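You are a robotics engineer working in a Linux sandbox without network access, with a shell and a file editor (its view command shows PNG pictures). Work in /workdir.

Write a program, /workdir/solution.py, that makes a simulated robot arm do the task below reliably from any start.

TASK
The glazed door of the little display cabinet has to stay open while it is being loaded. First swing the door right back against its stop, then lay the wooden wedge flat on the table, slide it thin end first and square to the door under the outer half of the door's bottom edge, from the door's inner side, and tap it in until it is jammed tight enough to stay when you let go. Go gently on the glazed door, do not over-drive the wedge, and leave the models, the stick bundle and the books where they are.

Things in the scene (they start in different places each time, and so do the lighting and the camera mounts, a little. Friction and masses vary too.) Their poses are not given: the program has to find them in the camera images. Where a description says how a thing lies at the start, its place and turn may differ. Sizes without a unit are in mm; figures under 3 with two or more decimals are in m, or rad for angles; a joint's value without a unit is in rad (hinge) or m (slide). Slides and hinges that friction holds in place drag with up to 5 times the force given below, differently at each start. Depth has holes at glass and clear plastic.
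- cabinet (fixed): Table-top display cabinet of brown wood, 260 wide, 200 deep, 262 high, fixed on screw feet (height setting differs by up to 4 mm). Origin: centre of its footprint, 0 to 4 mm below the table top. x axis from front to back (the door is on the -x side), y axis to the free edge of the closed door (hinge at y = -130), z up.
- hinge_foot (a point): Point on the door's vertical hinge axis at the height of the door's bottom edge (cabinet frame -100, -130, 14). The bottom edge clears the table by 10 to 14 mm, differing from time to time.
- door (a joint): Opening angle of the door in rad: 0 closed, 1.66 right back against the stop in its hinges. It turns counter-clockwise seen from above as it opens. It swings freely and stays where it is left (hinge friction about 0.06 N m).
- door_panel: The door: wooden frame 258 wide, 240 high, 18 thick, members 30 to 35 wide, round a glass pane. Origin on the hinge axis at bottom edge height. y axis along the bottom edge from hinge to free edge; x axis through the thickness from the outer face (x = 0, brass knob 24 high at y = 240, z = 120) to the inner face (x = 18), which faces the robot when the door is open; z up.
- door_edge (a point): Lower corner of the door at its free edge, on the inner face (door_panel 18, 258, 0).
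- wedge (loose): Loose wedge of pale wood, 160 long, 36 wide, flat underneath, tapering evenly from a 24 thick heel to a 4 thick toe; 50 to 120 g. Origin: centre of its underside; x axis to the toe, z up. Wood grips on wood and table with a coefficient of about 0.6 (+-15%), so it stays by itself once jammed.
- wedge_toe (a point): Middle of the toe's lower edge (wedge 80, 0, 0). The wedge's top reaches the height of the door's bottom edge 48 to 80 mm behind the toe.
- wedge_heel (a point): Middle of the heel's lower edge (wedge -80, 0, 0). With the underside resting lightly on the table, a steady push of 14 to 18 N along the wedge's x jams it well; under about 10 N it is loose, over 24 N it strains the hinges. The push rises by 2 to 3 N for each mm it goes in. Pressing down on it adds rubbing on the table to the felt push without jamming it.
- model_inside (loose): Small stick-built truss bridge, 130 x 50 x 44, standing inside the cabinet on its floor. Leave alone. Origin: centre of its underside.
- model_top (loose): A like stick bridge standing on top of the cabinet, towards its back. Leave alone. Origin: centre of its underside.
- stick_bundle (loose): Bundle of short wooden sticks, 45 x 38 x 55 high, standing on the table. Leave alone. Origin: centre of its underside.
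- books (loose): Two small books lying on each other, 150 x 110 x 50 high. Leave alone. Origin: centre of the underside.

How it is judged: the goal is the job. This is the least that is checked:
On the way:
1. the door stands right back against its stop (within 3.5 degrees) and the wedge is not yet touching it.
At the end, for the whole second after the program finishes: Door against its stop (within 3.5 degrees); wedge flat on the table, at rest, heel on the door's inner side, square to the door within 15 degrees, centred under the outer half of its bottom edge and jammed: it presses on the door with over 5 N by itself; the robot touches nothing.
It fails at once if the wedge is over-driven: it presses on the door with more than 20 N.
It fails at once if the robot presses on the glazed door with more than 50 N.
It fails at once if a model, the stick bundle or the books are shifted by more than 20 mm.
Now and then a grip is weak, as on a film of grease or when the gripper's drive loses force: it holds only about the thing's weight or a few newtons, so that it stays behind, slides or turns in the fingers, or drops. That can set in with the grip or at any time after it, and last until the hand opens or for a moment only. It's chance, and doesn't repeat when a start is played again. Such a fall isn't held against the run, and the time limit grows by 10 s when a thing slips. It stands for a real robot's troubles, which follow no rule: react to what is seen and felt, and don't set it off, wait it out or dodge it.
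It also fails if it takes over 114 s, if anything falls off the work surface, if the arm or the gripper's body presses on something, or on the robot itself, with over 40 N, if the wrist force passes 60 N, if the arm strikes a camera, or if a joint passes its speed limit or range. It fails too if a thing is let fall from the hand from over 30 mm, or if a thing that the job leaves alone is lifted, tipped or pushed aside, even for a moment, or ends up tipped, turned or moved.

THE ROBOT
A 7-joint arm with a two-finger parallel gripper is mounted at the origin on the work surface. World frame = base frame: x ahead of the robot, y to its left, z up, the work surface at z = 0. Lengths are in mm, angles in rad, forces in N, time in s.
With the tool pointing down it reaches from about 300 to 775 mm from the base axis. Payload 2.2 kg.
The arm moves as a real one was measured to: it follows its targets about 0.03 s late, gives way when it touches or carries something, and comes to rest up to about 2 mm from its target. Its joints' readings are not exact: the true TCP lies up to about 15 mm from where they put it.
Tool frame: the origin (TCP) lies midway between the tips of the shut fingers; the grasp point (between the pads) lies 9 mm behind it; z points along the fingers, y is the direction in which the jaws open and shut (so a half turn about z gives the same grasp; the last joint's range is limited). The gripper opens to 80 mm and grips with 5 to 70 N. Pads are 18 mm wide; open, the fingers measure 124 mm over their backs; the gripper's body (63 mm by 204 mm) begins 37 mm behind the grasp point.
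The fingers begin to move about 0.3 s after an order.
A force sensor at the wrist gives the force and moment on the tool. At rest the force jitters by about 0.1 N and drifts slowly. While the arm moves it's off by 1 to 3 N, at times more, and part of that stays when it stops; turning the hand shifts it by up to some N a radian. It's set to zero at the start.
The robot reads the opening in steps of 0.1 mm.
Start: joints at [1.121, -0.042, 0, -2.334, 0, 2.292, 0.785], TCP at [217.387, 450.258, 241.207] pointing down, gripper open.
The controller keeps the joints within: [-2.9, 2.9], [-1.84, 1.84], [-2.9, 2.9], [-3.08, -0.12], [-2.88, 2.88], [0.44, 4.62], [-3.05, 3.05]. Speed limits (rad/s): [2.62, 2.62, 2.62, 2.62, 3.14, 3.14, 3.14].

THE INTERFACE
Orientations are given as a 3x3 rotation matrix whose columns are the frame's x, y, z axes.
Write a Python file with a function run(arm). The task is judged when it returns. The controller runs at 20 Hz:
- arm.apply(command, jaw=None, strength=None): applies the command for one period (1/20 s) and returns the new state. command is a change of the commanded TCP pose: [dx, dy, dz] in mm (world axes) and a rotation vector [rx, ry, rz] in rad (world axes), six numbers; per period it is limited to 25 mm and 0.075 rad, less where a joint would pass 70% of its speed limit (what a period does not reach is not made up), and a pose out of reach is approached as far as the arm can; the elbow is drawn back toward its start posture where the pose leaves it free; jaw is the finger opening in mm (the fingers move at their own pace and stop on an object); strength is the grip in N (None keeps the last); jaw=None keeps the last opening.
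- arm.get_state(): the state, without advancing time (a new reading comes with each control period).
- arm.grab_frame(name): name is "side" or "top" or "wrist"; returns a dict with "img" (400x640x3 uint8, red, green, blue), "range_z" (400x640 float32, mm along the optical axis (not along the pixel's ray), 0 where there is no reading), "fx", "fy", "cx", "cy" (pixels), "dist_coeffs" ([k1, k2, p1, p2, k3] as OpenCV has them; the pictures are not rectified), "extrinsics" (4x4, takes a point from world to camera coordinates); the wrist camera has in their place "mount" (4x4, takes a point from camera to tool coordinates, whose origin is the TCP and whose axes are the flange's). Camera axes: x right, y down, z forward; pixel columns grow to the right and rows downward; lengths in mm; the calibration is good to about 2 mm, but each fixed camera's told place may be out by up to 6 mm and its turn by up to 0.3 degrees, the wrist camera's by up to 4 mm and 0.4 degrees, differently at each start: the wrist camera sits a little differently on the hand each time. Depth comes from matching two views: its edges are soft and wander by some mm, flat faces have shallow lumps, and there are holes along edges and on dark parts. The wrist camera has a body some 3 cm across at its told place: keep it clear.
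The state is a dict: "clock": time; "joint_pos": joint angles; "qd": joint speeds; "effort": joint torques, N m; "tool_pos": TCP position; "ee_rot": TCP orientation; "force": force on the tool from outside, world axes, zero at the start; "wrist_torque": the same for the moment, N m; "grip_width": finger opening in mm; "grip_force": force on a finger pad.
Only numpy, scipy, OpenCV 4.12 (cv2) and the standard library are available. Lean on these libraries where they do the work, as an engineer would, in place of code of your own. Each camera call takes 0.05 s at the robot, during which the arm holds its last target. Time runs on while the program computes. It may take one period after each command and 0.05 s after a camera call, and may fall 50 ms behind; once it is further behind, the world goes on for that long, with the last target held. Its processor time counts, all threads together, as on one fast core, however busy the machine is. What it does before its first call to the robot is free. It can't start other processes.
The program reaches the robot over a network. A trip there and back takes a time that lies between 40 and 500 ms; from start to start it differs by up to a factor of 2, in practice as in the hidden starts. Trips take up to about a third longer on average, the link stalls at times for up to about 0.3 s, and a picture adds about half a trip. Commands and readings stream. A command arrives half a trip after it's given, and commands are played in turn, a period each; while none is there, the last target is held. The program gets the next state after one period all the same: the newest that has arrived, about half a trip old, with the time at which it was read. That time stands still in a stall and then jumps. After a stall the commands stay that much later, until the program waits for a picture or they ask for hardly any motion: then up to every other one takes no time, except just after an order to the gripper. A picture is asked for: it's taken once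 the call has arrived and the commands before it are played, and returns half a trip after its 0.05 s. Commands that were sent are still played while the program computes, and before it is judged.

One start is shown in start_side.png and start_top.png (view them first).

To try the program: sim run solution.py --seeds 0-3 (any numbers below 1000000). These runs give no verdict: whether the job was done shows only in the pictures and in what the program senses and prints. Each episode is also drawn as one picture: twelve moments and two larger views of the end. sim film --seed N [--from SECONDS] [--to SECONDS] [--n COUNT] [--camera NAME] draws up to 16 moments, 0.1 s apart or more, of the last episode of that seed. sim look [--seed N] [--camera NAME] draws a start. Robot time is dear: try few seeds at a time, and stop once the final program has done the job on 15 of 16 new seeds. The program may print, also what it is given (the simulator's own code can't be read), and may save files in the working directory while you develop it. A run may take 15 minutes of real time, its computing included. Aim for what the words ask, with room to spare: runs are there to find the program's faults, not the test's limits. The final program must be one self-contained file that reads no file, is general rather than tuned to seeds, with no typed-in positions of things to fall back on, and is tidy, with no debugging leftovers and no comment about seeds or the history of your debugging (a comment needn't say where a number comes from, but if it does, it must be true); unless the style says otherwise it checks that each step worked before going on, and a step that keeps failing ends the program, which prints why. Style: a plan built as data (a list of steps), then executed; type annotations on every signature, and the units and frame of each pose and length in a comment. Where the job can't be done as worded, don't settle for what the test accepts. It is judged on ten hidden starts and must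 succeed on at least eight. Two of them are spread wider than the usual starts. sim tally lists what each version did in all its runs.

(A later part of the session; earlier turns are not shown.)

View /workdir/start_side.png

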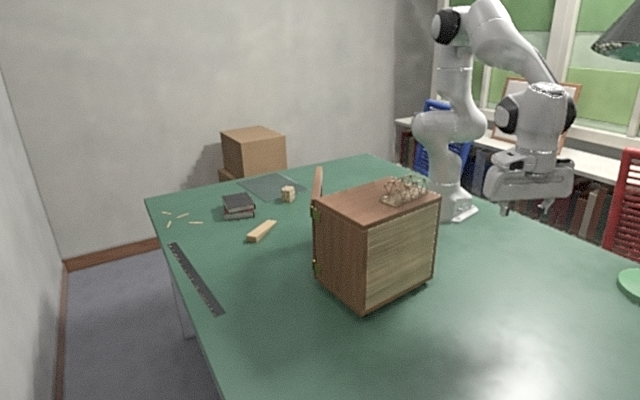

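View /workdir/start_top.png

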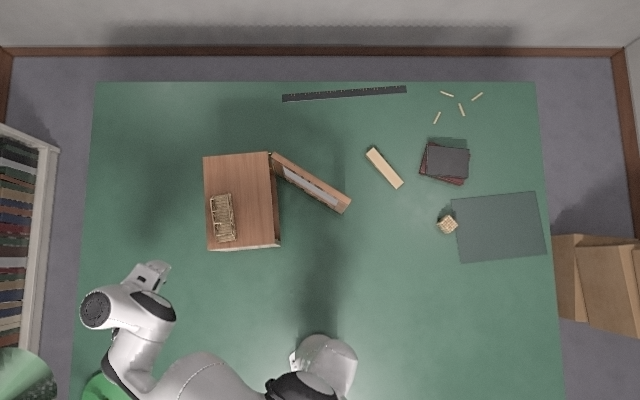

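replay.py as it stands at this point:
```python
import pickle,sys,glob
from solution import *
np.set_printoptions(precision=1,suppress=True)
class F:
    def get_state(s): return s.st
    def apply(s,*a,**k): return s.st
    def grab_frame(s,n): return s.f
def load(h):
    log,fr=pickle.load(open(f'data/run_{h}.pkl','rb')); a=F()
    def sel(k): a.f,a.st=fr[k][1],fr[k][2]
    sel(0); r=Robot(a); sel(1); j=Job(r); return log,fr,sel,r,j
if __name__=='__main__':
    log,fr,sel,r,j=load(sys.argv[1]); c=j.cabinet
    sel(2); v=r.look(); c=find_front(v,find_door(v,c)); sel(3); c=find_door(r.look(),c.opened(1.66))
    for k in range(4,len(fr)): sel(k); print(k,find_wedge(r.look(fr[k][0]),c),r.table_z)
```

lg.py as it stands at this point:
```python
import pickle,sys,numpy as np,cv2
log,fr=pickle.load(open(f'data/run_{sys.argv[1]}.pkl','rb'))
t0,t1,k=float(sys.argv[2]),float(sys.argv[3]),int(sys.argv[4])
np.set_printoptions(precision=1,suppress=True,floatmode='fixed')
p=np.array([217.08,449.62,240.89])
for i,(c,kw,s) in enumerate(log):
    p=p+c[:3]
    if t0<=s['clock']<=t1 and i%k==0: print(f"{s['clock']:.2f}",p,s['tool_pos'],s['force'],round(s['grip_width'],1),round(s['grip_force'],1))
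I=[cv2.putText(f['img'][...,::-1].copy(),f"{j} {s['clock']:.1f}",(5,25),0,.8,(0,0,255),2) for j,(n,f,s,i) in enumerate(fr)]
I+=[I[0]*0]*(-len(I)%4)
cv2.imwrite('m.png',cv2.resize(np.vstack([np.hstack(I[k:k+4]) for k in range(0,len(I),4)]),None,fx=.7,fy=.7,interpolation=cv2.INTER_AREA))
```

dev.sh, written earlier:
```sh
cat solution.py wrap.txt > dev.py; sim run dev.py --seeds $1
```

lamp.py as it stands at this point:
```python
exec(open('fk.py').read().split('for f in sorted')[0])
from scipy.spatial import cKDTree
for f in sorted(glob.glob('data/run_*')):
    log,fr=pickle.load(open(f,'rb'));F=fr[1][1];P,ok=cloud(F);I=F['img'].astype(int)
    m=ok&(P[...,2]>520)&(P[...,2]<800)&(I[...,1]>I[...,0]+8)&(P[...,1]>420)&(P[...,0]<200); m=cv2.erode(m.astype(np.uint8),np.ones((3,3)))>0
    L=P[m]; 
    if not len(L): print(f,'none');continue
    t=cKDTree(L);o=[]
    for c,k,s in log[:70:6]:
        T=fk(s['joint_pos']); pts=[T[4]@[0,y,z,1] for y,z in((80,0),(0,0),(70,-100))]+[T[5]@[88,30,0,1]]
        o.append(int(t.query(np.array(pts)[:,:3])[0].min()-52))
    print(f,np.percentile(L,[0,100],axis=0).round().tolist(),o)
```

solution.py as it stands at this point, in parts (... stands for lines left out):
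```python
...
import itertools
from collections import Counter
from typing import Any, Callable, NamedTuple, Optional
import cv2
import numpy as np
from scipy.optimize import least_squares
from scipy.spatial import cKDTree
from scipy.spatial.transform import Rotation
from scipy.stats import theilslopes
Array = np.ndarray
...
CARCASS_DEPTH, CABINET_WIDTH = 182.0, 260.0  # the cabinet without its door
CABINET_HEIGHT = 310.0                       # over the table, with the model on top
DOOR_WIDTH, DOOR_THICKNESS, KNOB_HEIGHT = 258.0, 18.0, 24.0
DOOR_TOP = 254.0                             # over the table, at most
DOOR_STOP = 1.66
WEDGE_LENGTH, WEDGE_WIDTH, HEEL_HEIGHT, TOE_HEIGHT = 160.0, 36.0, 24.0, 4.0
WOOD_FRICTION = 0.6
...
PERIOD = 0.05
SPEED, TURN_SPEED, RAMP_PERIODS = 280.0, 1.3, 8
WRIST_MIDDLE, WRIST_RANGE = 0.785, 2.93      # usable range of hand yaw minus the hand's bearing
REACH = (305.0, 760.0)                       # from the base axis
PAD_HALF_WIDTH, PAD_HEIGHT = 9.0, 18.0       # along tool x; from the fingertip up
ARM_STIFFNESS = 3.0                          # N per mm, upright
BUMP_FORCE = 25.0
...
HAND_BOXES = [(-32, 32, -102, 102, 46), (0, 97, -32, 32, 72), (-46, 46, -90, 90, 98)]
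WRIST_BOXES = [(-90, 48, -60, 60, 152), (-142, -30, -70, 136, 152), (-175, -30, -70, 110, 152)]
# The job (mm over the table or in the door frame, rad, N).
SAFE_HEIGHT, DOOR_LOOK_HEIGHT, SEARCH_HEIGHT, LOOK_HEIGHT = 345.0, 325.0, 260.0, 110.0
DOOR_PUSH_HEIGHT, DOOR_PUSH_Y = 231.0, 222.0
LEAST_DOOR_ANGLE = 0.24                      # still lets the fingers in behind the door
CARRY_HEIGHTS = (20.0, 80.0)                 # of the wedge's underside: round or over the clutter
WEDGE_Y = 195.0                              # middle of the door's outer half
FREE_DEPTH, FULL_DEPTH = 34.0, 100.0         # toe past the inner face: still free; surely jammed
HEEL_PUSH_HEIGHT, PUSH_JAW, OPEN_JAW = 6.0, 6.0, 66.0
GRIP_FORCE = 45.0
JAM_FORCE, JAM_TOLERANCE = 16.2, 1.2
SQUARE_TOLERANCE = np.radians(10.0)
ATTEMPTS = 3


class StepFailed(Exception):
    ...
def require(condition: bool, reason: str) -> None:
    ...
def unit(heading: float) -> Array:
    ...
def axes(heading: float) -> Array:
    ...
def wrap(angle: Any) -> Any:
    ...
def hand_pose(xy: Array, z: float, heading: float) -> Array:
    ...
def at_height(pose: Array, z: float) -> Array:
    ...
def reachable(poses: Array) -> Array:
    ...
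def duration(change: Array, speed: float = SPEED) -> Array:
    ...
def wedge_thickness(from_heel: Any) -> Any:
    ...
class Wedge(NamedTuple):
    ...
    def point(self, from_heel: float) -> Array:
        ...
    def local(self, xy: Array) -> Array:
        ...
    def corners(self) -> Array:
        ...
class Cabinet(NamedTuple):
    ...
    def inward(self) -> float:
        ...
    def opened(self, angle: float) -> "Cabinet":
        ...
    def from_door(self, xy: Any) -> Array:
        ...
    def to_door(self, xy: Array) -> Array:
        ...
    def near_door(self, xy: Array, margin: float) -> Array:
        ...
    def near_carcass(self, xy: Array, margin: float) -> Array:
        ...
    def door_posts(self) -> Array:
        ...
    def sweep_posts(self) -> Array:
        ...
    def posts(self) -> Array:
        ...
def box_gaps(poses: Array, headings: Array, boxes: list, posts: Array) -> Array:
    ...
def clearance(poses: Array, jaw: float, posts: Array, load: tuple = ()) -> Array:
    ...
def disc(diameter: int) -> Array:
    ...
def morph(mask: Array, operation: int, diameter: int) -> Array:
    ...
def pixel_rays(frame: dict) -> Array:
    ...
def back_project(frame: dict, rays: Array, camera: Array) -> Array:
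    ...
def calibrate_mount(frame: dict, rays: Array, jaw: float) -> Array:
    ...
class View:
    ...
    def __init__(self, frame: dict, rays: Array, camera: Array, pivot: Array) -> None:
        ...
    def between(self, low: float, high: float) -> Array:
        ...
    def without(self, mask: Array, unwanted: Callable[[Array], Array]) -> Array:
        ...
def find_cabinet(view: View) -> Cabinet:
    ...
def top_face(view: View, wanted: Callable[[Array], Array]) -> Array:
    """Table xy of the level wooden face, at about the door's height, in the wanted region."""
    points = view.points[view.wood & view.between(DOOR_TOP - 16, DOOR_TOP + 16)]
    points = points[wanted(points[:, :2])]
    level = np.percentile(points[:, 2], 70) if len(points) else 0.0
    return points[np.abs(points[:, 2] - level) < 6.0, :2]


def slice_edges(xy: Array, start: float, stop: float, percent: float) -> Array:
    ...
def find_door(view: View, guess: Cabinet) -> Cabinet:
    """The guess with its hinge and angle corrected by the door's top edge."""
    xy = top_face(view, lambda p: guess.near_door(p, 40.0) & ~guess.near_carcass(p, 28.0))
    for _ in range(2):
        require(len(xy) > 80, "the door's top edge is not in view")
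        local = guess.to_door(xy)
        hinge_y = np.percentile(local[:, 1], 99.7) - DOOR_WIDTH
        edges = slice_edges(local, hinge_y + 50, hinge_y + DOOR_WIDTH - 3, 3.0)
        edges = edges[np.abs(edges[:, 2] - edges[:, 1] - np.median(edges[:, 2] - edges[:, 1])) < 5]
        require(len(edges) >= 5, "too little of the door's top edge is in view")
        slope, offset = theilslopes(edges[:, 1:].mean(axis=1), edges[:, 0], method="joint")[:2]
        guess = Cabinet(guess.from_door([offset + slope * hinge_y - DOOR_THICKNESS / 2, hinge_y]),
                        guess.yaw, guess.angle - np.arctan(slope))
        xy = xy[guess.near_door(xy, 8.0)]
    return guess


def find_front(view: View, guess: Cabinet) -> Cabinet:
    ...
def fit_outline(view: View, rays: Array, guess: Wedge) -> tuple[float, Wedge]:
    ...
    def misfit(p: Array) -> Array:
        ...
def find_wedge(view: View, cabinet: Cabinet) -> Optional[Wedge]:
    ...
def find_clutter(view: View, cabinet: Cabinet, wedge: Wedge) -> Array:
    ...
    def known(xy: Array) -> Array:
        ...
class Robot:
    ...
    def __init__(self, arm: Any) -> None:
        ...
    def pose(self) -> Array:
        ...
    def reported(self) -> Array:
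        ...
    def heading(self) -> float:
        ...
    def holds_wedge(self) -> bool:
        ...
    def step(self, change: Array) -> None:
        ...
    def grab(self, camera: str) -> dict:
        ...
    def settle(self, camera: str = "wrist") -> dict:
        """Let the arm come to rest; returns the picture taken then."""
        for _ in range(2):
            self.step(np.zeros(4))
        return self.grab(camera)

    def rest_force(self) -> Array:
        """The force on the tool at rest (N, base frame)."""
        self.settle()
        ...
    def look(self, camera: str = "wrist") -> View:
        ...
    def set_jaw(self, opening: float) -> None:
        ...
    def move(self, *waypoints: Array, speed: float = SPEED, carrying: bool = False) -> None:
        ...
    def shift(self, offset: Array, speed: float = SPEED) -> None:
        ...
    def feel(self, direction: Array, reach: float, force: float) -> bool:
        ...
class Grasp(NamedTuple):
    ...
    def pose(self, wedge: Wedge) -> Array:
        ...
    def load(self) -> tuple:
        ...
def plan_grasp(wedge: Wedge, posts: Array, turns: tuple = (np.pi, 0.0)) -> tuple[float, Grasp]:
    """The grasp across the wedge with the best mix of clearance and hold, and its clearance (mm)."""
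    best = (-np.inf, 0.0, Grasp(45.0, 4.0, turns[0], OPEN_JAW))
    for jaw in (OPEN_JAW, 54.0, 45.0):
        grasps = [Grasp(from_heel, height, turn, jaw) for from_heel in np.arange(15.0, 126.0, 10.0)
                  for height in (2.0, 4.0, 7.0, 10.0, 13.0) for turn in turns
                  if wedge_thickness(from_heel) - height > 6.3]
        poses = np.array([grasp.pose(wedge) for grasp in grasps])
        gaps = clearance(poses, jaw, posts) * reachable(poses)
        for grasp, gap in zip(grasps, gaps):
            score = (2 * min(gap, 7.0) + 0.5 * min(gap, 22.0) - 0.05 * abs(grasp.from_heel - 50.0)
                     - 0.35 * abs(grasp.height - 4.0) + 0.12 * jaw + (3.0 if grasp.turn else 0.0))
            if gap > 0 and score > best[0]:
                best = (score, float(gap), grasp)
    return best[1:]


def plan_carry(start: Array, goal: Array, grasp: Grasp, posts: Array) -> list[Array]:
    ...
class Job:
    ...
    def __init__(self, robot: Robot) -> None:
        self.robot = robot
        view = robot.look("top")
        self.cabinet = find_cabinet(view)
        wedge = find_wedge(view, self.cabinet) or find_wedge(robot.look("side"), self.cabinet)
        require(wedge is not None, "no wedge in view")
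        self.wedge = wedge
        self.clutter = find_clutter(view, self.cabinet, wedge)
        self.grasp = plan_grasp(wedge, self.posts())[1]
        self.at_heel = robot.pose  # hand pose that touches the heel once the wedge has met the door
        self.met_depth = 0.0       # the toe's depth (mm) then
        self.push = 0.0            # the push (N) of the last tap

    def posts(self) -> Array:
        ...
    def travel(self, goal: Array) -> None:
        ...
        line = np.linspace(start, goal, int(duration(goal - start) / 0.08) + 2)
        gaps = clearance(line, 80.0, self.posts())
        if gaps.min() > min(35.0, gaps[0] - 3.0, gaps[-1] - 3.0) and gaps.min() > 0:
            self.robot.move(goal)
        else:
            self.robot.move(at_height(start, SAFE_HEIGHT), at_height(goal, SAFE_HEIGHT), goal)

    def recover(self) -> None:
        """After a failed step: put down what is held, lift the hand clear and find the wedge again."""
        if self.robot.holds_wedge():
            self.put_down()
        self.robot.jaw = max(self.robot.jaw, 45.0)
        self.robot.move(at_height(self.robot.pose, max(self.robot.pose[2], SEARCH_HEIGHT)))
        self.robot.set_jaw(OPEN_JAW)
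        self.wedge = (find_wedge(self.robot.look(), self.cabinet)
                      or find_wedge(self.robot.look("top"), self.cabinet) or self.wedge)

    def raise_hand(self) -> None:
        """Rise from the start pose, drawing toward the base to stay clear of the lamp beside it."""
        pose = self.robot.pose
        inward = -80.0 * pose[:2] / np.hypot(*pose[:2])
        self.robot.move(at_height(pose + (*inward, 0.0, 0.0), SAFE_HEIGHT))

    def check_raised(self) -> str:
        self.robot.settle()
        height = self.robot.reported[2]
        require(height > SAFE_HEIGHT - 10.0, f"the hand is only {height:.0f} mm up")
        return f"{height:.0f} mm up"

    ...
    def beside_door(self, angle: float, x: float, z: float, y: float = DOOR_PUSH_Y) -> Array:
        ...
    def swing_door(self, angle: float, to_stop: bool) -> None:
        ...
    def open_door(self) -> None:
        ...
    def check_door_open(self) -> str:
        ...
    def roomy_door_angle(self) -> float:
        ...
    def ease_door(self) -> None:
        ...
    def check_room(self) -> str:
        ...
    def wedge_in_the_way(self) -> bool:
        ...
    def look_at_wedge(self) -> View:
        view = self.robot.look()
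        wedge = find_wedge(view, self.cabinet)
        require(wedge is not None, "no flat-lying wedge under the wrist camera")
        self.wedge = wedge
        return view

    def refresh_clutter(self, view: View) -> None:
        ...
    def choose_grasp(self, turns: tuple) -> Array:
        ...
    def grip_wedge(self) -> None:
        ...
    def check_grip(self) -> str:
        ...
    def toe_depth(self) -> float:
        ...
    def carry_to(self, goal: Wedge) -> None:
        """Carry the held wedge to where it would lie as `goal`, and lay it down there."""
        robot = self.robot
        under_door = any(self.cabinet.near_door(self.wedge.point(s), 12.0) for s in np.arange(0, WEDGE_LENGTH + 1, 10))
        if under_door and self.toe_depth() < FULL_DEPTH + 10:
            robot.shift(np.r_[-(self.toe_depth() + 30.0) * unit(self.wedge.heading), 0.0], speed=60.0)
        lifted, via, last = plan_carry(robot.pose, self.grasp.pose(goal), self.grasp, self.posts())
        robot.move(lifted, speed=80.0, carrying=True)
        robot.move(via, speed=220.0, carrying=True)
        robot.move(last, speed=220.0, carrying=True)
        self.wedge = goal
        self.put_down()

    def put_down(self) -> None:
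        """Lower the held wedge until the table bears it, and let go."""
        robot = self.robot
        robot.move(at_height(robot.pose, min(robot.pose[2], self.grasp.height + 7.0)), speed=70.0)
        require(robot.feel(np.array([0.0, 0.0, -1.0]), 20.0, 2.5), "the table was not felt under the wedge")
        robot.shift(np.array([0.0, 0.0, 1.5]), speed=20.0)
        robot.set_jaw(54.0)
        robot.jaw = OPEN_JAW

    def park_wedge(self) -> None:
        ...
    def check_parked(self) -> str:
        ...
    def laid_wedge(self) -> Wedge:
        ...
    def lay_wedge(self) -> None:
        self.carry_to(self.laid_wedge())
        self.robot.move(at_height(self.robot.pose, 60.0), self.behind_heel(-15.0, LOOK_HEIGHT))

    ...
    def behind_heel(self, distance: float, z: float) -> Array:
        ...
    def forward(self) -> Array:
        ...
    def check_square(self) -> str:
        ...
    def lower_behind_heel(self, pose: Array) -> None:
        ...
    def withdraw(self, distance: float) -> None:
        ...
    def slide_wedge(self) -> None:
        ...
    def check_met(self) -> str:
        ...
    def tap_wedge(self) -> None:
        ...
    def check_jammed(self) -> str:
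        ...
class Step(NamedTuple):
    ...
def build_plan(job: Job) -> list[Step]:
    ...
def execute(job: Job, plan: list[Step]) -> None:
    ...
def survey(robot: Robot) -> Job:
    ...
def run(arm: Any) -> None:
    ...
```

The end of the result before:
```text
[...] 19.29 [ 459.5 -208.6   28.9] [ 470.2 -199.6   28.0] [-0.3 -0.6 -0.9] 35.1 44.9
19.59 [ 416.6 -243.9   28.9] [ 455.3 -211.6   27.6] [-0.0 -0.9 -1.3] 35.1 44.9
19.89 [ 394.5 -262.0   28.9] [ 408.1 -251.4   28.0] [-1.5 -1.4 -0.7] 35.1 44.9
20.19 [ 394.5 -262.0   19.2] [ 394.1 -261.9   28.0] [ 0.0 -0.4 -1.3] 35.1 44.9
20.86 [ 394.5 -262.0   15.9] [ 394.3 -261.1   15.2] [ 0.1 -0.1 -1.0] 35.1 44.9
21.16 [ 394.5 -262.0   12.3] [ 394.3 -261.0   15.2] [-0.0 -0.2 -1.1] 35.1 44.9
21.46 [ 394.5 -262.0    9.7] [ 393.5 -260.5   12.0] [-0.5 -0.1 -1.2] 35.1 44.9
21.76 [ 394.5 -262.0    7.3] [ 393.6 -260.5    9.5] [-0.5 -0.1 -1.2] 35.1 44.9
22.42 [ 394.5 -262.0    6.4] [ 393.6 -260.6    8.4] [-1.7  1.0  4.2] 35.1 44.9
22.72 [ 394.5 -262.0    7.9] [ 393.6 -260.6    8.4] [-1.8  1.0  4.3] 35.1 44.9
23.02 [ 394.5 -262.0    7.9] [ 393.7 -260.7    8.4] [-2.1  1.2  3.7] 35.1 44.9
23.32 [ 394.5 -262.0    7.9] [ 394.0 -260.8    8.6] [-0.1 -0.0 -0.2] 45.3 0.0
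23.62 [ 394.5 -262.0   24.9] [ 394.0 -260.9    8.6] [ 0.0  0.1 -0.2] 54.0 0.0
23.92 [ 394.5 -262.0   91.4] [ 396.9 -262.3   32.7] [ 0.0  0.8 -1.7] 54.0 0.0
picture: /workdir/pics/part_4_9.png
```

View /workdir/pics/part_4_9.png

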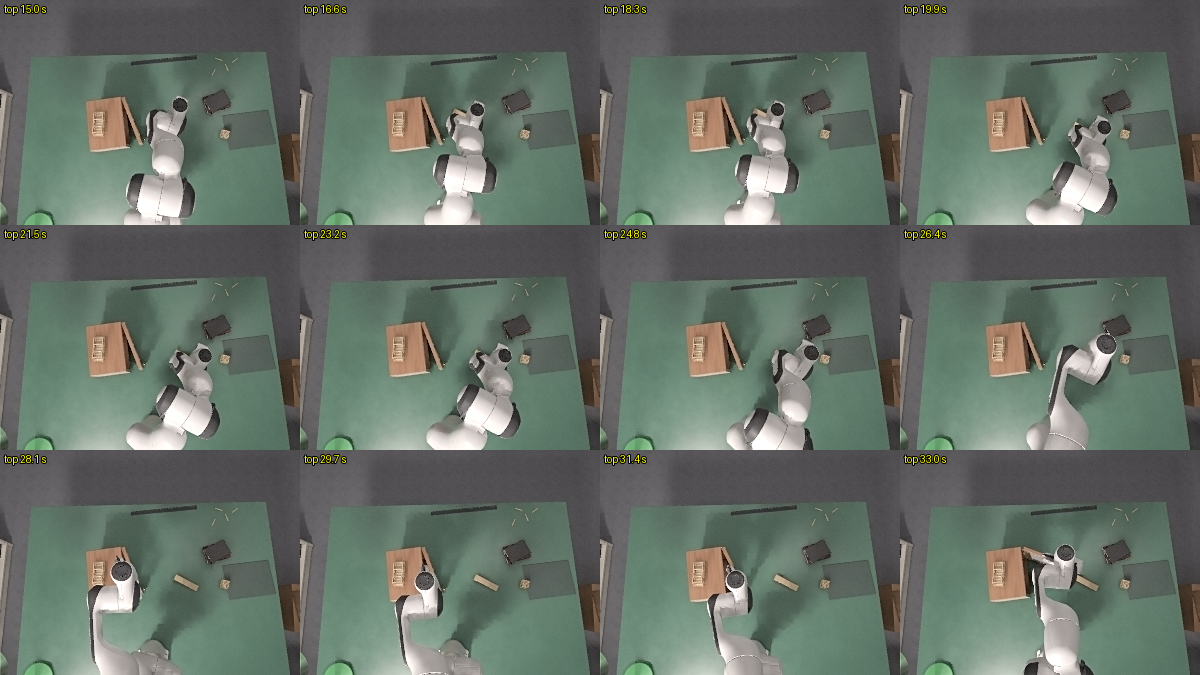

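```bash
cd /workdir; python3 - <<'E'
s=open('solution.py').read()
def rep(a,b):
    global s
    assert a in s,a
    s=s.replace(a,b)
a=s.index("    def recover"); b=s.index("    def raise_hand")
s=s[:a]+'''    def recover(self) -> None:
        """After a failed step: put down what is held, lift the hand clear and find the wedge again."""
        robot = self.robot
        if robot.jaw == 0.0 and robot.pose[2] < LOOK_HEIGHT:
            robot.settle()
            if robot.state["grip_width"] > 10.0:
                self.put_down()
            robot.set_jaw(min(self.grasp.jaw, RELEASE_JAW))
        robot.move(at_height(robot.pose, max(robot.pose[2], SEARCH_HEIGHT)))
        robot.set_jaw(OPEN_JAW)
        wedge = find_wedge(robot.look(), self.cabinet) or find_wedge(robot.look("top"), self.cabinet)
        if wedge is None:
            self.travel(hand_pose(self.wedge.point(WEDGE_LENGTH / 2), SAFE_HEIGHT, robot.pose[3]))
            wedge = find_wedge(robot.look(), self.cabinet)
        self.wedge = wedge or self.wedge

'''+s[b:]
rep('''        robot.set_jaw(54.0)
        robot.jaw = OPEN_JAW
''','''        robot.set_jaw(min(self.grasp.jaw, RELEASE_JAW))
''')
rep("HEEL_PUSH_HEIGHT, PUSH_JAW, OPEN_JAW = 6.0, 6.0, 66.0","HEEL_PUSH_HEIGHT = 6.0\nPUSH_JAW, RELEASE_JAW, OPEN_JAW = 6.0, 54.0, 66.0")
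rep("(OPEN_JAW, 54.0, 45.0)","(OPEN_JAW, RELEASE_JAW, 45.0)")
rep("        self.wedge = goal\n        self.put_down()\n","        self.put_down()\n        robot.jaw = OPEN_JAW\n")
rep('''        self.carry_to(self.laid_wedge())
        self.robot.move(at_height(self.robot.pose, 60.0), self.behind_heel(-15.0, LOOK_HEIGHT))''','''        laid = self.laid_wedge()
        self.carry_to(laid)
        self.robot.move(at_height(self.robot.pose, 70.0), hand_pose(laid.point(6.0), LOOK_HEIGHT, self.cabinet.inward))''')
rep('''        view = self.robot.look()
        wedge = find_wedge(view, self.cabinet)
        require(wedge is not None, "no flat-lying wedge under the wrist camera")
        self.wedge = wedge
        return view
''','''        for _ in range(2):
            view = self.robot.look()
            wedge = find_wedge(view, self.cabinet)
            if wedge is not None:
                self.wedge = wedge
                return view
        raise StepFailed("no flat-lying wedge under the wrist camera")
''')
rep('''    """Table xy of the level wooden face, at about the door's height, in the wanted region."""
    points = view.points[view.wood & view.between''','''    """Table xy of the level face, at about the door's height, in the wanted region."""
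    points = view.points[view.between''')
rep("        self.wedge = wedge\n        self.clutter","        self.wedge = wedge  # as last seen\n        self.clutter")
open('solution.py','w').write(s)
E
cat > rd.py <<'E'
from replay import *
for f in sorted(glob.glob('data/run_*')):
    log,fr,sel,r,j=load(f[9:15]); c=j.cabinet
    ks=[k for k in range(2,len(fr)) if fr[k][2]['tool_pos'][2]>300 and fr[k][2]['tool_pos'][0]>250]
    sel(ks[0]); v=r.look(); c2=find_front(v,find_door(v,c)); sel(ks[-1]); c3=find_door(r.look(),c2.opened(1.66))
    print(f,c2.hinge-c.hinge,round(c2.yaw-c.yaw,3),round(c2.angle-c.angle,3),c3.hinge-c2.hinge,round(c3.angle,3))
E
python3 rd.py; sh dev.sh 100-105
```

```text
data/run_1b9c59.pkl [6.2 6.4] 0.011 -0.01 [-2.5 -0.5] 1.662
data/run_279995.pkl [-6.2  4.8] 0.016 0.009 [-0.9 -2.7] 1.664
data/run_472b36.pkl [-6.1 -5.7] 0.018 -0.003 [-1.3 -2.3] 1.651
data/run_4ac3b0.pkl [-2.8  3.9] 0.032 -0.004 [-1.3 -2.6] 1.654
data/run_a794e3.pkl [-1.8  2.4] 0.025 -0.018 [-1.6 -3. ] 1.654
data/run_e49b77.pkl [-1.7  8.4] 0.012 0.013 [-1.9 -1.8] 1.664
seed 100: ran (48.78 s, 0.1 s of it while the program computed)
  peaks (forces smoothed over 0.04 s; joint_speed as a share of its limit): {'wrist_N': 16.73, 'joint_speed': 0.39}
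  printed:
      2.0 s  raise the hand: 345 mm up
     13.3 s  swing the door to its stop: door at 1.651 rad
     19.0 s  grip the wedge: 35.6 mm between the pads, 45 mm from the heel
     26.6 s  lay the wedge before the door: skew 0.1 deg, 194 mm from the hinge, toe -23.2 mm in
     36.0 s  slide the wedge under the door: skew 0.2 deg, 194 mm from the hinge, toe 60.4 mm in
     47.3 s  tap the wedge tight: last tap 16.3 N, skew -0.4 deg, 194 mm from the hinge, toe 61.5 mm in
    Done: the door is wedged open.
    log 37bb1a
seed 101: ran (50.3 s, 0.1 s of it while the program computed)
  peaks (forces smoothed over 0.04 s; joint_speed as a share of its limit): {'wrist_N': 16.6, 'joint_speed': 0.41}
  printed:
      1.9 s  raise the hand: 345 mm up
     13.5 s  swing the door to its stop: door at 1.664 rad
     18.4 s  grip the wedge: 35.6 mm between the pads, 45 mm from the heel
     27.6 s  lay the wedge before the door: skew -0.8 deg, 194 mm from the hinge, toe -20.9 mm in
     37.8 s  slide the wedge under the door: skew 0.6 deg, 193 mm from the hinge, toe 77.3 mm in
     48.9 s  tap the wedge tight: last tap 16.2 N, skew 0.7 deg, 193 mm from the hinge, toe 78.2 mm in
    Done: the door is wedged open.
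    log 04576d
seed 102: ran (47.85 s, 0.26 s of it while the program computed)
  peaks (forces smoothed over 0.04 s; joint_speed as a share of its limit): {'wrist_N': 16.93, 'joint_speed': 0.33}
  printed:
      1.9 s  raise the hand: 345 mm up
     12.9 s  swing the door to its stop: door at 1.656 rad
     17.9 s  grip the wedge: 35.6 mm between the pads, 45 mm from the heel
     25.9 s  lay the wedge before the door: skew 0.2 deg, 194 mm from the hinge, toe -23.9 mm in
     35.6 s  slide the wedge under the door: skew -0.6 deg, 194 mm from the hinge, toe 78.5 mm in
     46.4 s  tap the wedge tight: last tap 16.7 N, skew 0.2 deg, 193 mm from the hinge, toe 79.7 mm in
    Done: the door is wedged open.
    log cfde6d
seed 103: ran (57.13 s, 0.07 s of it while the program computed)
  peaks (forces smoothed over 0.04 s; joint_speed as a share of its limit): {'wrist_N': 16.67, 'joint_speed': 0.39}
  printed:
      1.9 s  raise the hand: 345 mm up
     13.2 s  swing the door to its stop: door at 1.659 rad
     18.7 s  grip the wedge: 36.0 mm between the pads, 45 mm from the heel
     23.5 s  lay the wedge before the door: FAILED, the wedge slipped from the fingers
     27.5 s  grip the wedge: 35.6 mm between the pads, 45 mm from the heel
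     35.1 s  lay the wedge before the door: skew -0.1 deg, 195 mm from the hinge, toe -20.3 mm in
     44.2 s  slide the wedge under the door: skew 0.3 deg, 194 mm from the hinge, toe 57.6 mm in
     55.7 s  tap the wedge tight: last tap 16.1 N, skew -0.1 deg, 194 mm from the hinge, toe 58.9 mm in
    Done: the door is wedged open.
    log 5c0298
seed 104: ran (53.99 s, 0.12 s of it while the program computed)
  peaks (forces smoothed over 0.04 s; joint_speed as a share of its limit): {'wrist_N': 16.54, 'joint_speed': 0.34}
  printed:
      2.1 s  raise the hand: 345 mm up
     14.4 s  swing the door to its stop: door at 1.660 rad
     20.3 s  grip the wedge: 35.6 mm between the pads, 45 mm from the heel
     30.8 s  lay the wedge before the door: skew -0.0 deg, 195 mm from the hinge, toe -23.8 mm in
     40.6 s  slide the wedge under the door: skew 0.6 deg, 193 mm from the hinge, toe 59.0 mm in
     52.5 s  tap the wedge tight: last tap 15.9 N, skew 0.2 deg, 193 mm from the hinge, toe 60.1 mm in
    Done: the door is wedged open.
    log 79cfaa
seed 105: ran (52.57 s, 0.12 s of it while the program computed)
  peaks (forces smoothed over 0.04 s; joint_speed as a share of its limit): {'wrist_N': 16.71, 'joint_speed': 0.35}
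  printed:
      2.0 s  raise the hand: 345 mm up
     13.9 s  swing the door to its stop: door at 1.657 rad
     20.0 s  grip the wedge: 35.6 mm between the pads, 45 mm from the heel
     30.7 s  lay the wedge before the door: skew -0.1 deg, 195 mm from the hinge, toe -21.0 mm in
     39.6 s  slide the wedge under the door: skew 0.5 deg, 193 mm from the hinge, toe 55.1 mm in
     51.1 s  tap the wedge tight: last tap 16.1 N, skew 0.5 deg, 193 mm from the hinge, toe 55.6 mm in
    Done: the door is wedged open.
    log 92851e
seed 100 drawn, picture: /workdir/pics/film_26_100.png
seed 101 drawn, picture: /workdir/pics/film_26_101.png
seed 102 drawn, picture: /workdir/pics/film_26_102.png
seed 103 drawn, picture: /workdir/pics/film_26_103.png
seed 104 drawn, picture: /workdir/pics/film_26_104.png
seed 105 drawn, picture: /workdir/pics/film_26_105.png
6 run
```

```bash
cd /workdir; python3 lg.py 5c0298 18 24 5; python3 - <<'E'
import pickle,glob,numpy as np
for f in sorted(glob.glob('data/run_*')):
    log,fr=pickle.load(open(f,'rb'))
    F=np.array([s['force'] for c,k,s in log]);P=np.array([s['tool_pos'] for c,k,s in log])
    m=(P[:,2]>215)&(P[:,2]<250)&(P[:,0]>300)
    print(f,'door',np.linalg.norm(F[m][:,:2],axis=1).max().round(1),'maxFz',F[:,2].max().round(1),'minz',P[:,2].min().round(1))
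E
sim film --seed 103 --from 18 --to 28 --n 12 --camera wrist
```

View /workdir/pics/part_5_103.png

```bash
cd /workdir; sed -n '/^# -* the job/,$p' solution.py; awk 'length>120' solution.py | wc -l
```

```text
18.07 [ 419.0 -179.9    9.6] [ 418.6 -178.7   10.0] [0.2 0.6 0.0] 61.9 0.0
18.15 [ 419.0 -179.9    9.6] [ 418.5 -178.8   10.0] [ 0.1  0.4 -0.0] 54.4 0.0
18.57 [ 419.0 -179.9    9.6] [ 418.7 -178.9   10.0] [ 0.1 -0.2  0.8] 35.9 14.2
18.81 [ 419.0 -179.9   10.9] [ 418.7 -178.9   10.0] [0.3 0.3 0.4] 36.0 3.1
19.07 [ 419.0 -179.9   20.9] [ 418.7 -178.9   10.0] [0.3 0.4 0.3] 36.0 3.1
19.32 [ 419.0 -179.9   29.2] [ 419.8 -179.6   12.3] [-0.2  1.4 -0.7] 36.0 3.1
19.57 [ 419.0 -174.0   29.6] [ 420.2 -179.4   25.9] [-1.1 -0.1  1.5] 26.9 0.0
20.27 [ 419.0 -174.0   29.6] [ 419.2 -173.6   29.5] [ 0.0  0.0 -0.3] 0.4 0.0
20.52 [ 419.0 -174.0   29.6] [ 419.3 -173.4   29.5] [ 0.1  0.1 -0.1] 0.4 0.0
20.77 [ 419.0 -174.0   29.6] [ 419.3 -173.4   29.5] [-0.1  0.2 -0.3] 14.5 0.0
21.02 [ 419.0 -174.0   29.6] [ 419.3 -173.4   29.5] [-0.1  0.2 -0.2] 39.5 0.0
21.27 [ 419.0 -174.0   31.4] [ 419.3 -173.3   29.5] [-0.0  0.2 -0.1] 53.9 0.0
21.52 [ 419.0 -174.0   66.1] [ 420.1 -173.7   31.5] [ 0.4  0.4 -1.5] 54.0 0.0
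21.76 [ 419.0 -174.0  133.7] [ 421.6 -174.0   71.3] [ 1.9  0.9 -2.6] 54.0 0.0
22.02 [ 419.0 -174.0  203.2] [ 420.6 -173.2  145.6] [0.8 1.7 0.3] 54.0 0.0
22.26 [ 419.0 -174.0  255.2] [ 420.2 -173.1  211.4] [-2.8  1.1  0.6] 54.0 0.0
22.52 [ 419.0 -174.0  265.6] [ 419.0 -172.8  261.1] [1.0 0.5 2.1] 54.0 0.0
22.76 [ 419.0 -174.0  265.6] [ 419.1 -172.9  265.9] [-0.0  0.6 -0.4] 54.0 0.0
23.01 [ 419.0 -174.0  265.6] [ 419.1 -173.0  265.8] [-0.1  0.5 -0.1] 61.0 0.0
23.59 [ 418.9 -174.3  260.5] [ 419.0 -173.0  265.8] [-0.0  0.4 -0.2] 66.0 0.0
23.84 [ 417.9 -176.3  218.2] [ 418.0 -173.0  259.9] [-1.2  0.3  1.8] 66.0 0.0
data/run_04576d.pkl door 7.9 maxFz 9.3 minz 10.6
data/run_1b9c59.pkl door 7.3 maxFz 8.8 minz 10.3
data/run_279995.pkl door 6.4 maxFz 16.8 minz 8.7
data/run_37bb1a.pkl door 9.4 maxFz 10.1 minz 9.8
data/run_472b36.pkl door 8.8 maxFz 14.1 minz 8.4
data/run_4ac3b0.pkl door 8.5 maxFz 18.8 minz 9.5
data/run_5c0298.pkl door 8.5 maxFz 9.5 minz 9.9
data/run_79cfaa.pkl door 9.0 maxFz 8.6 minz 9.3
data/run_92851e.pkl door 7.6 maxFz 10.9 minz 8.4
data/run_a794e3.pkl door 8.6 maxFz 18.0 minz 9.7
data/run_cfde6d.pkl door 8.2 maxFz 8.1 minz 10.4
data/run_e49b77.pkl door 8.6 maxFz 12.5 minz 9.7
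picture: /workdir/pics/part_5_103.png
```

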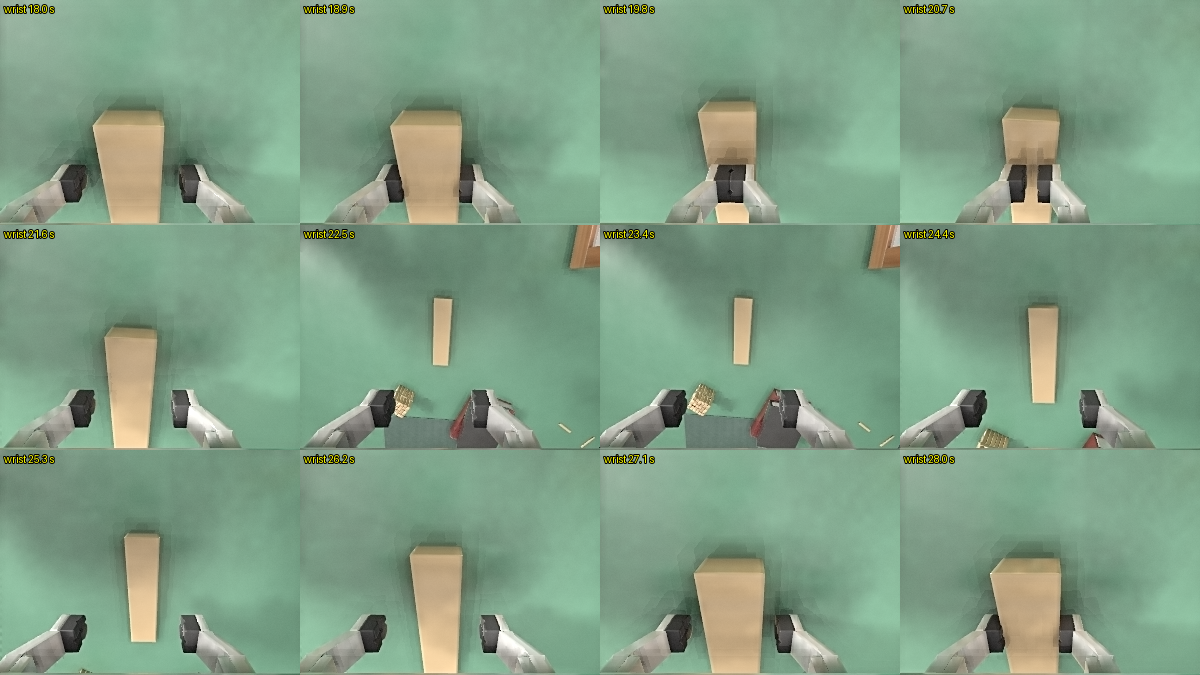

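```text
# ---------------------------------------------------------------- the job

class Job:
    """What is known about the scene, and the actions and checks that the plan is made of."""

    def __init__(self, robot: Robot) -> None:
        self.robot = robot
        view = robot.look("top")
        self.cabinet = find_cabinet(view)
        wedge = find_wedge(view, self.cabinet) or find_wedge(robot.look("side"), self.cabinet)
        require(wedge is not None, "no wedge in view")
        self.wedge = wedge  # as last seen
        self.clutter = find_clutter(view, self.cabinet, wedge)
        self.grasp = plan_grasp(wedge, self.posts())[1]
        self.at_heel = robot.pose  # hand pose that touches the heel once the wedge has met the door
        self.met_depth = 0.0       # the toe's depth (mm) then
        self.push = 0.0            # the push (N) of the last tap

    def posts(self) -> Array:
        return np.vstack([self.cabinet.posts(), self.clutter])

    def travel(self, goal: Array) -> None:
        """Take the empty hand to a pose: straight if that is free, otherwise over the top of everything."""
        start = self.robot.pose
        line = np.linspace(start, goal, int(duration(goal - start) / 0.08) + 2)
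        gaps = clearance(line, 80.0, self.posts())
        if gaps.min() > min(35.0, gaps[0] - 3.0, gaps[-1] - 3.0) and gaps.min() > 0:
            self.robot.move(goal)
        else:
            self.robot.move(at_height(start, SAFE_HEIGHT), at_height(goal, SAFE_HEIGHT), goal)

    def recover(self) -> None:
        """After a failed step: put down what is held, lift the hand clear and find the wedge again."""
        robot = self.robot
        if robot.jaw == 0.0 and robot.pose[2] < LOOK_HEIGHT:
            robot.settle()
            if robot.state["grip_width"] > 10.0:
                self.put_down()
            robot.set_jaw(min(self.grasp.jaw, RELEASE_JAW))
        robot.move(at_height(robot.pose, max(robot.pose[2], SEARCH_HEIGHT)))
        robot.set_jaw(OPEN_JAW)
        wedge = find_wedge(robot.look(), self.cabinet) or find_wedge(robot.look("top"), self.cabinet)
        if wedge is None:
            self.travel(hand_pose(self.wedge.point(WEDGE_LENGTH / 2), SAFE_HEIGHT, robot.pose[3]))
            wedge = find_wedge(robot.look(), self.cabinet)
        self.wedge = wedge or self.wedge

    def raise_hand(self) -> None:
        """Rise from the start pose, drawing toward the base to stay clear of the lamp beside it."""
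        pose = self.robot.pose
        inward = -80.0 * pose[:2] / np.hypot(*pose[:2])
        self.robot.move(at_height(pose + (*inward, 0.0, 0.0), SAFE_HEIGHT))

    def check_raised(self) -> str:
        self.robot.settle()
        height = self.robot.reported[2]
        require(height > SAFE_HEIGHT - 10.0, f"the hand is only {height:.0f} mm up")
        return f"{height:.0f} mm up"

    # The door.

    def beside_door(self, angle: float, x: float, z: float, y: float = DOOR_PUSH_Y) -> Array:
        """Hand pose at x, y in the frame of a door at this angle, the camera on the door's outer side."""
        door = self.cabinet.opened(angle)
        return hand_pose(door.from_door([x, y]), z, door.inward + np.pi)

    def swing_door(self, angle: float, to_stop: bool) -> None:
        """Push the door's top rail round to this angle with the shut fingers, and rise to look at it."""
        robot, sense = self.robot, 1.0 if to_stop else -1.0
        x = DOOR_THICKNESS / 2 + sense * (DOOR_THICKNESS / 2 + PAD_HALF_WIDTH)
        robot.jaw = 0.0
        self.travel(self.beside_door(self.cabinet.angle, 45.0, SAFE_HEIGHT, 190.0))
        view = robot.look()
        self.cabinet = find_front(view, find_door(view, self.cabinet))
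        now = self.cabinet.angle
        entry = now - sense * (min(0.09, (now - 0.11) / 2) if to_stop else 0.09)
        require(entry > 0.12, "the door is too nearly shut to reach behind it")
        robot.move(self.beside_door(entry, x, DOOR_TOP + 40))
        robot.move(self.beside_door(entry, x, DOOR_PUSH_HEIGHT), speed=110.0)
        end = angle - 0.07 if to_stop else angle
        if sense * (end - now) > 0:
            robot.move(self.beside_door(now, x, DOOR_PUSH_HEIGHT), speed=45.0)
            robot.move(*(self.beside_door(a, x, DOOR_PUSH_HEIGHT) for a in np.linspace(now, end, 20)), speed=110.0)
        onward = -sense * np.r_[unit(self.cabinet.opened(angle).inward), 0.0]
        met_stop = to_stop and robot.feel(onward, 45.0, 4.5)
        robot.shift(-14.0 * onward, speed=70.0)
        self.cabinet = self.cabinet.opened(angle)
        robot.move(at_height(robot.pose, DOOR_LOOK_HEIGHT - 20), self.beside_door(angle, 50.0, DOOR_LOOK_HEIGHT, 190.0))
        robot.jaw = OPEN_JAW
        require(met_stop or not to_stop, "the door's stop was not felt")

    def open_door(self) -> None:
        self.swing_door(DOOR_STOP, to_stop=True)

    def check_door_open(self) -> str:
        self.cabinet = find_door(self.robot.look(), self.cabinet)
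        angle = self.cabinet.angle
        require(angle > DOOR_STOP - 0.045, f"the door stands at only {angle:.2f} rad")
        self.cabinet = Cabinet(self.cabinet.hinge, self.cabinet.inward - DOOR_STOP, DOOR_STOP)
        return f"door at {angle:.3f} rad"

    def roomy_door_angle(self) -> float:
        """The widest door angle, up to the present one, that leaves the hand room at the wedge."""
        angles = [*np.arange(self.cabinet.angle, LEAST_DOOR_ANGLE, -0.12), min(self.cabinet.angle, LEAST_DOOR_ANGLE)]
        return next((a for a in angles if plan_grasp(self.wedge, self.cabinet.opened(a).posts())[0] > 20.0), angles[-1])

    def ease_door(self) -> None:
        self.swing_door(max(self.roomy_door_angle() - 0.08, LEAST_DOOR_ANGLE), to_stop=False)

    def check_room(self) -> str:
        self.cabinet = find_door(self.robot.look(), self.cabinet)
        gap = plan_grasp(self.wedge, self.cabinet.posts())[0]
        require(gap > 5.0, "the door still keeps the hand from the wedge")
        return f"door at {self.cabinet.angle:.2f} rad, {gap:.0f} mm from the hand at the wedge"

    # Fetching the wedge.

    def wedge_in_the_way(self) -> bool:
        """Whether the door would hit the wedge, or once open keep the hand from it."""
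        pose = np.array([self.grasp.pose(self.wedge)])
        swept = box_gaps(pose, pose[:, 3], list(self.grasp.load()), self.cabinet.sweep_posts())[0] < 18.0
        return bool(swept or plan_grasp(self.wedge, self.cabinet.opened(DOOR_STOP).posts())[0] < 15.0)

    def look_at_wedge(self) -> View:
        for _ in range(2):
            view = self.robot.look()
            wedge = find_wedge(view, self.cabinet)
            if wedge is not None:
                self.wedge = wedge
                return view
        raise StepFailed("no flat-lying wedge under the wrist camera")

    def refresh_clutter(self, view: View) -> None:
        """Replace the posts that this wrist view shows anew."""
        fresh = find_clutter(view, self.cabinet, self.wedge)
        keep = np.linalg.norm(self.clutter[:, :2] - self.robot.pose[:2], axis=1) > 125.0
        if len(fresh):
            keep &= cKDTree(fresh[:, :2]).query(self.clutter[:, :2])[0] > 30.0
        self.clutter = np.vstack([self.clutter[keep], fresh])

    def choose_grasp(self, turns: tuple) -> Array:
        """Plan the grasp; returns its hand pose."""
        gap, self.grasp = plan_grasp(self.wedge, self.posts(), turns)
        require(gap > 1.5, "there is no room for the fingers at the wedge")
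        return self.grasp.pose(self.wedge)

    def grip_wedge(self) -> None:
        robot, laid = self.robot, self.laid_wedge()
        turns = tuple(turn for turn in (np.pi, 0.0) if reachable(self.grasp._replace(turn=turn).pose(laid)))
        require(len(turns) > 0, "the place before the door is out of reach")
        robot.jaw = OPEN_JAW
        self.grasp = plan_grasp(self.wedge, self.cabinet.posts(), turns)[1]
        self.travel(at_height(self.grasp.pose(self.wedge), LOOK_HEIGHT))
        self.refresh_clutter(self.look_at_wedge())
        pose = self.choose_grasp(turns)
        if abs(pose[3] - robot.pose[3]) > 0.5:
            self.travel(at_height(pose, LOOK_HEIGHT))
            self.refresh_clutter(self.look_at_wedge())
            pose = self.choose_grasp((self.grasp.turn,))
        robot.set_jaw(self.grasp.jaw)
        robot.move(at_height(pose, 75.0), speed=150.0)
        robot.move(pose, speed=90.0)
        robot.set_jaw(0.0)

    def check_grip(self) -> str:
        width = self.robot.state["grip_width"]
        require(self.robot.holds_wedge(), f"the fingers shut to {width:.1f} mm, not on the wedge")
        return f"{width:.1f} mm between the pads, {self.grasp.from_heel:.0f} mm from the heel"

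    def toe_depth(self) -> float:
        """How far (mm) the toe has passed the door's inner face."""
        return DOOR_THICKNESS - self.cabinet.to_door(self.wedge.point(WEDGE_LENGTH))[0]

    def carry_to(self, goal: Wedge) -> None:
        """Carry the held wedge to where it would lie as `goal`, and lay it down there."""
        robot = self.robot
        under_door = any(self.cabinet.near_door(self.wedge.point(s), 12.0) for s in np.arange(0, WEDGE_LENGTH + 1, 10))
        if under_door and self.toe_depth() < FULL_DEPTH + 10:
            robot.shift(np.r_[-(self.toe_depth() + 30.0) * unit(self.wedge.heading), 0.0], speed=60.0)
        lifted, via, last = plan_carry(robot.pose, self.grasp.pose(goal), self.grasp, self.posts())
        robot.move(lifted, speed=80.0, carrying=True)
        robot.move(via, speed=220.0, carrying=True)
        robot.move(last, speed=220.0, carrying=True)
        self.put_down()
        robot.jaw = OPEN_JAW

    def put_down(self) -> None:
        """Lower the held wedge until the table bears it, and let go."""
        robot = self.robot
        robot.move(at_height(robot.pose, min(robot.pose[2], self.grasp.height + 7.0)), speed=70.0)
        require(robot.feel(np.array([0.0, 0.0, -1.0]), 20.0, 2.5), "the table was not felt under the wedge")
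        robot.shift(np.array([0.0, 0.0, 1.5]), speed=20.0)
        robot.set_jaw(min(self.grasp.jaw, RELEASE_JAW))

    def park_wedge(self) -> None:
        """Lay the wedge on a near, free spot outside the door's sweep."""
        grid = itertools.product(np.arange(300.0, 601.0, 30.0), np.arange(-420.0, 121.0, 30.0))
        spots = [Wedge(np.array(xy), heading) for xy in grid for heading in (self.wedge.heading, self.laid_wedge().heading)]
        poses = np.array([self.grasp.pose(spot) for spot in spots])
        posts = np.vstack([self.posts(), self.cabinet.opened(DOOR_STOP).door_posts()])
        gaps = np.minimum(clearance(poses, OPEN_JAW, posts, self.grasp.load()),
                          box_gaps(poses, poses[:, 3], list(self.grasp.load()), self.cabinet.sweep_posts()))
        within_reach = reachable(poses) & np.array([np.hypot(*spot.point(50.0)) > REACH[0] + 40 for spot in spots])
        score = np.minimum(gaps, 55.0) * within_reach - 5.0 * duration(poses - self.robot.pose)
        self.carry_to(spots[np.argmax(score)])
        self.robot.move(at_height(self.robot.pose, LOOK_HEIGHT))

    def check_parked(self) -> str:
        self.look_at_wedge()
        require(not self.wedge_in_the_way(), "the wedge is still in the door's way")
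        return "clear of the door"

    def laid_wedge(self) -> Wedge:
        """The wedge square to the open door, with its toe short of it and room for the hand and its camera."""
        door = self.cabinet.opened(DOOR_STOP)
        heel_x = DOOR_THICKNESS + max(WEDGE_LENGTH + 20.0, self.grasp.from_heel + (85.0 if self.grasp.turn else 130.0))
        return Wedge(door.from_door([heel_x, WEDGE_Y]), door.inward + np.pi)

    def lay_wedge(self) -> None:
        laid = self.laid_wedge()
        self.carry_to(laid)
        self.robot.move(at_height(self.robot.pose, 70.0), hand_pose(laid.point(6.0), LOOK_HEIGHT, self.cabinet.inward))

    # Driving the wedge.

    def behind_heel(self, distance: float, z: float) -> Array:
        """Hand pose, square to the door, with the pads' side this far (mm) behind the heel."""
        inward = self.cabinet.inward
        return hand_pose(self.wedge.heel + (distance + PAD_HALF_WIDTH) * unit(inward), z, inward)

    def forward(self) -> Array:
        """Unit xyz direction in which the wedge goes under the door."""
        return -np.r_[unit(self.cabinet.inward), 0.0]

    def check_square(self) -> str:
        """The wedge lies flat and square to the door and points under the door's outer half."""
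        self.look_at_wedge()
        skew = wrap(self.wedge.heading - self.cabinet.inward - np.pi)
        y = self.cabinet.to_door(self.wedge.point(WEDGE_LENGTH / 2))[1]
        report = f"skew {np.degrees(skew):.1f} deg, {y:.0f} mm from the hinge, toe {self.toe_depth():.1f} mm in"
        require(abs(skew) < SQUARE_TOLERANCE and abs(y - WEDGE_Y) < 35.0 and -90.0 < self.toe_depth() < FULL_DEPTH,
                "the wedge lies wrong: " + report)
        return report

    def lower_behind_heel(self, pose: Array) -> None:
        """Bring the nearly shut fingers down to this hand pose."""
        self.robot.jaw = PUSH_JAW
        self.robot.move(at_height(pose, 45.0), speed=150.0)
        self.robot.set_jaw(PUSH_JAW)
        self.robot.move(pose, speed=90.0)

    def withdraw(self, distance: float) -> None:
        """Draw back this far (mm) from the heel and rise to look at the wedge."""
        self.robot.shift(-distance * self.forward(), speed=60.0)
        self.robot.jaw = OPEN_JAW
        self.robot.move(at_height(self.robot.pose, LOOK_HEIGHT))
        self.robot.set_jaw(OPEN_JAW)

    def slide_wedge(self) -> None:
        """Push the heel along the table until the wedge's top meets the door's bottom edge."""
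        robot, run_up = self.robot, 12.0
        free_travel = max(FREE_DEPTH - self.toe_depth(), -4.0)
        self.lower_behind_heel(self.behind_heel(run_up, HEEL_PUSH_HEIGHT))
        robot.shift((run_up + free_travel) * self.forward(), speed=45.0)
        met = robot.feel(self.forward(), FULL_DEPTH - FREE_DEPTH, 3.5)
        self.at_heel = at_height(robot.reported, HEEL_PUSH_HEIGHT)
        self.withdraw(14.0)
        require(met, "the wedge never met the door")

    def check_met(self) -> str:
        report = self.check_square()
        self.met_depth = self.toe_depth()
        require(self.met_depth > FREE_DEPTH, "the wedge stopped short of the door: " + report)
        return report

    def tap_wedge(self) -> None:
        """Tap the heel with strokes that each aim a little deeper, until one meets the jamming force.

        The arm dips as it gives way, which would press the heel on the table, so the strokes climb.
        """
        robot, forward = self.robot, self.forward()
        depth, climb = 5.0, 0.25  # mm past the heel; mm up for each mm of that
        drawn_back = self.at_heel - np.r_[6.0 * forward, 0.0]
        self.lower_behind_heel(drawn_back)
        for _ in range(8):
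            free = robot.rest_force()
            robot.move(self.at_heel, self.at_heel + depth * np.r_[forward[:2], climb, 0.0], speed=40.0)
            load = robot.rest_force() - free
            felt = -load @ forward
            self.push = felt - WOOD_FRICTION * load[2]
            robot.move(drawn_back, speed=60.0)
            if self.push > JAM_FORCE - JAM_TOLERANCE or felt > JAM_FORCE + 5.0:
                break
            climb = float(np.clip(climb + 0.8 * load[2] / (ARM_STIFFNESS * depth), -0.1, 0.6))
            depth += min((JAM_FORCE - self.push) / max(felt / depth, 1.2), 4.0)
        self.withdraw(6.0)

    def check_jammed(self) -> str:
        require(self.push > JAM_FORCE - 2 * JAM_TOLERANCE, f"the last tap met only {self.push:.1f} N")
        report = self.check_square()
        require(self.toe_depth() > self.met_depth - 1.0, "the wedge backed out: " + report)
        return f"last tap {self.push:.1f} N, {report}"


# ---------------------------------------------------------------- the plan

class Step(NamedTuple):
    name: str
    action: Callable[[], None]
    check: Callable[[], str]  # says what it found, or raises StepFailed
    steps_back: int = 0       # how far back in the plan to start again after a failure


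def build_plan(job: Job) -> list[Step]:
    plan = [Step("raise the hand", job.raise_hand, job.check_raised)]
    if job.wedge_in_the_way():
        if job.roomy_door_angle() < job.cabinet.angle:
            plan.append(Step("ease the door away from the wedge", job.ease_door, job.check_room))
        plan += [Step("grip the wedge to clear it away", job.grip_wedge, job.check_grip),
                 Step("park the wedge", job.park_wedge, job.check_parked, steps_back=1)]
    return plan + [
        Step("swing the door to its stop", job.open_door, job.check_door_open),
        Step("grip the wedge", job.grip_wedge, job.check_grip),
        Step("lay the wedge before the door", job.lay_wedge, job.check_square, steps_back=1),
        Step("slide the wedge under the door", job.slide_wedge, job.check_met, steps_back=2),
        Step("tap the wedge tight", job.tap_wedge, job.check_jammed, steps_back=1),
    ]


def execute(job: Job, plan: list[Step]) -> None:
    failures: Counter = Counter()
    index = 0
    while index < len(plan):
        step = plan[index]
        try:
            step.action()
            report = step.check()
            index += 1
        except StepFailed as failure:
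            failures[step.name] += 1
            job.recover()
            require(failures[step.name] < ATTEMPTS, f"could not {step.name} in {ATTEMPTS} attempts: {failure}")
            report = f"FAILED, {failure}"
            index -= step.steps_back
        print(f"{job.robot.state['clock']:5.1f} s  {step.name}: {report}")


def survey(robot: Robot) -> Job:
    for _ in range(ATTEMPTS - 1):
        try:
            return Job(robot)
        except StepFailed as failure:
            print(f"looking again: {failure}")
    return Job(robot)


def run(arm: Any) -> None:
    cv2.setNumThreads(1)
    try:
        job = survey(Robot(arm))
        execute(job, build_plan(job))
        print("Done: the door is wedged open.")
    except StepFailed as failure:
        print(f"Stopped: {failure}")
2
```

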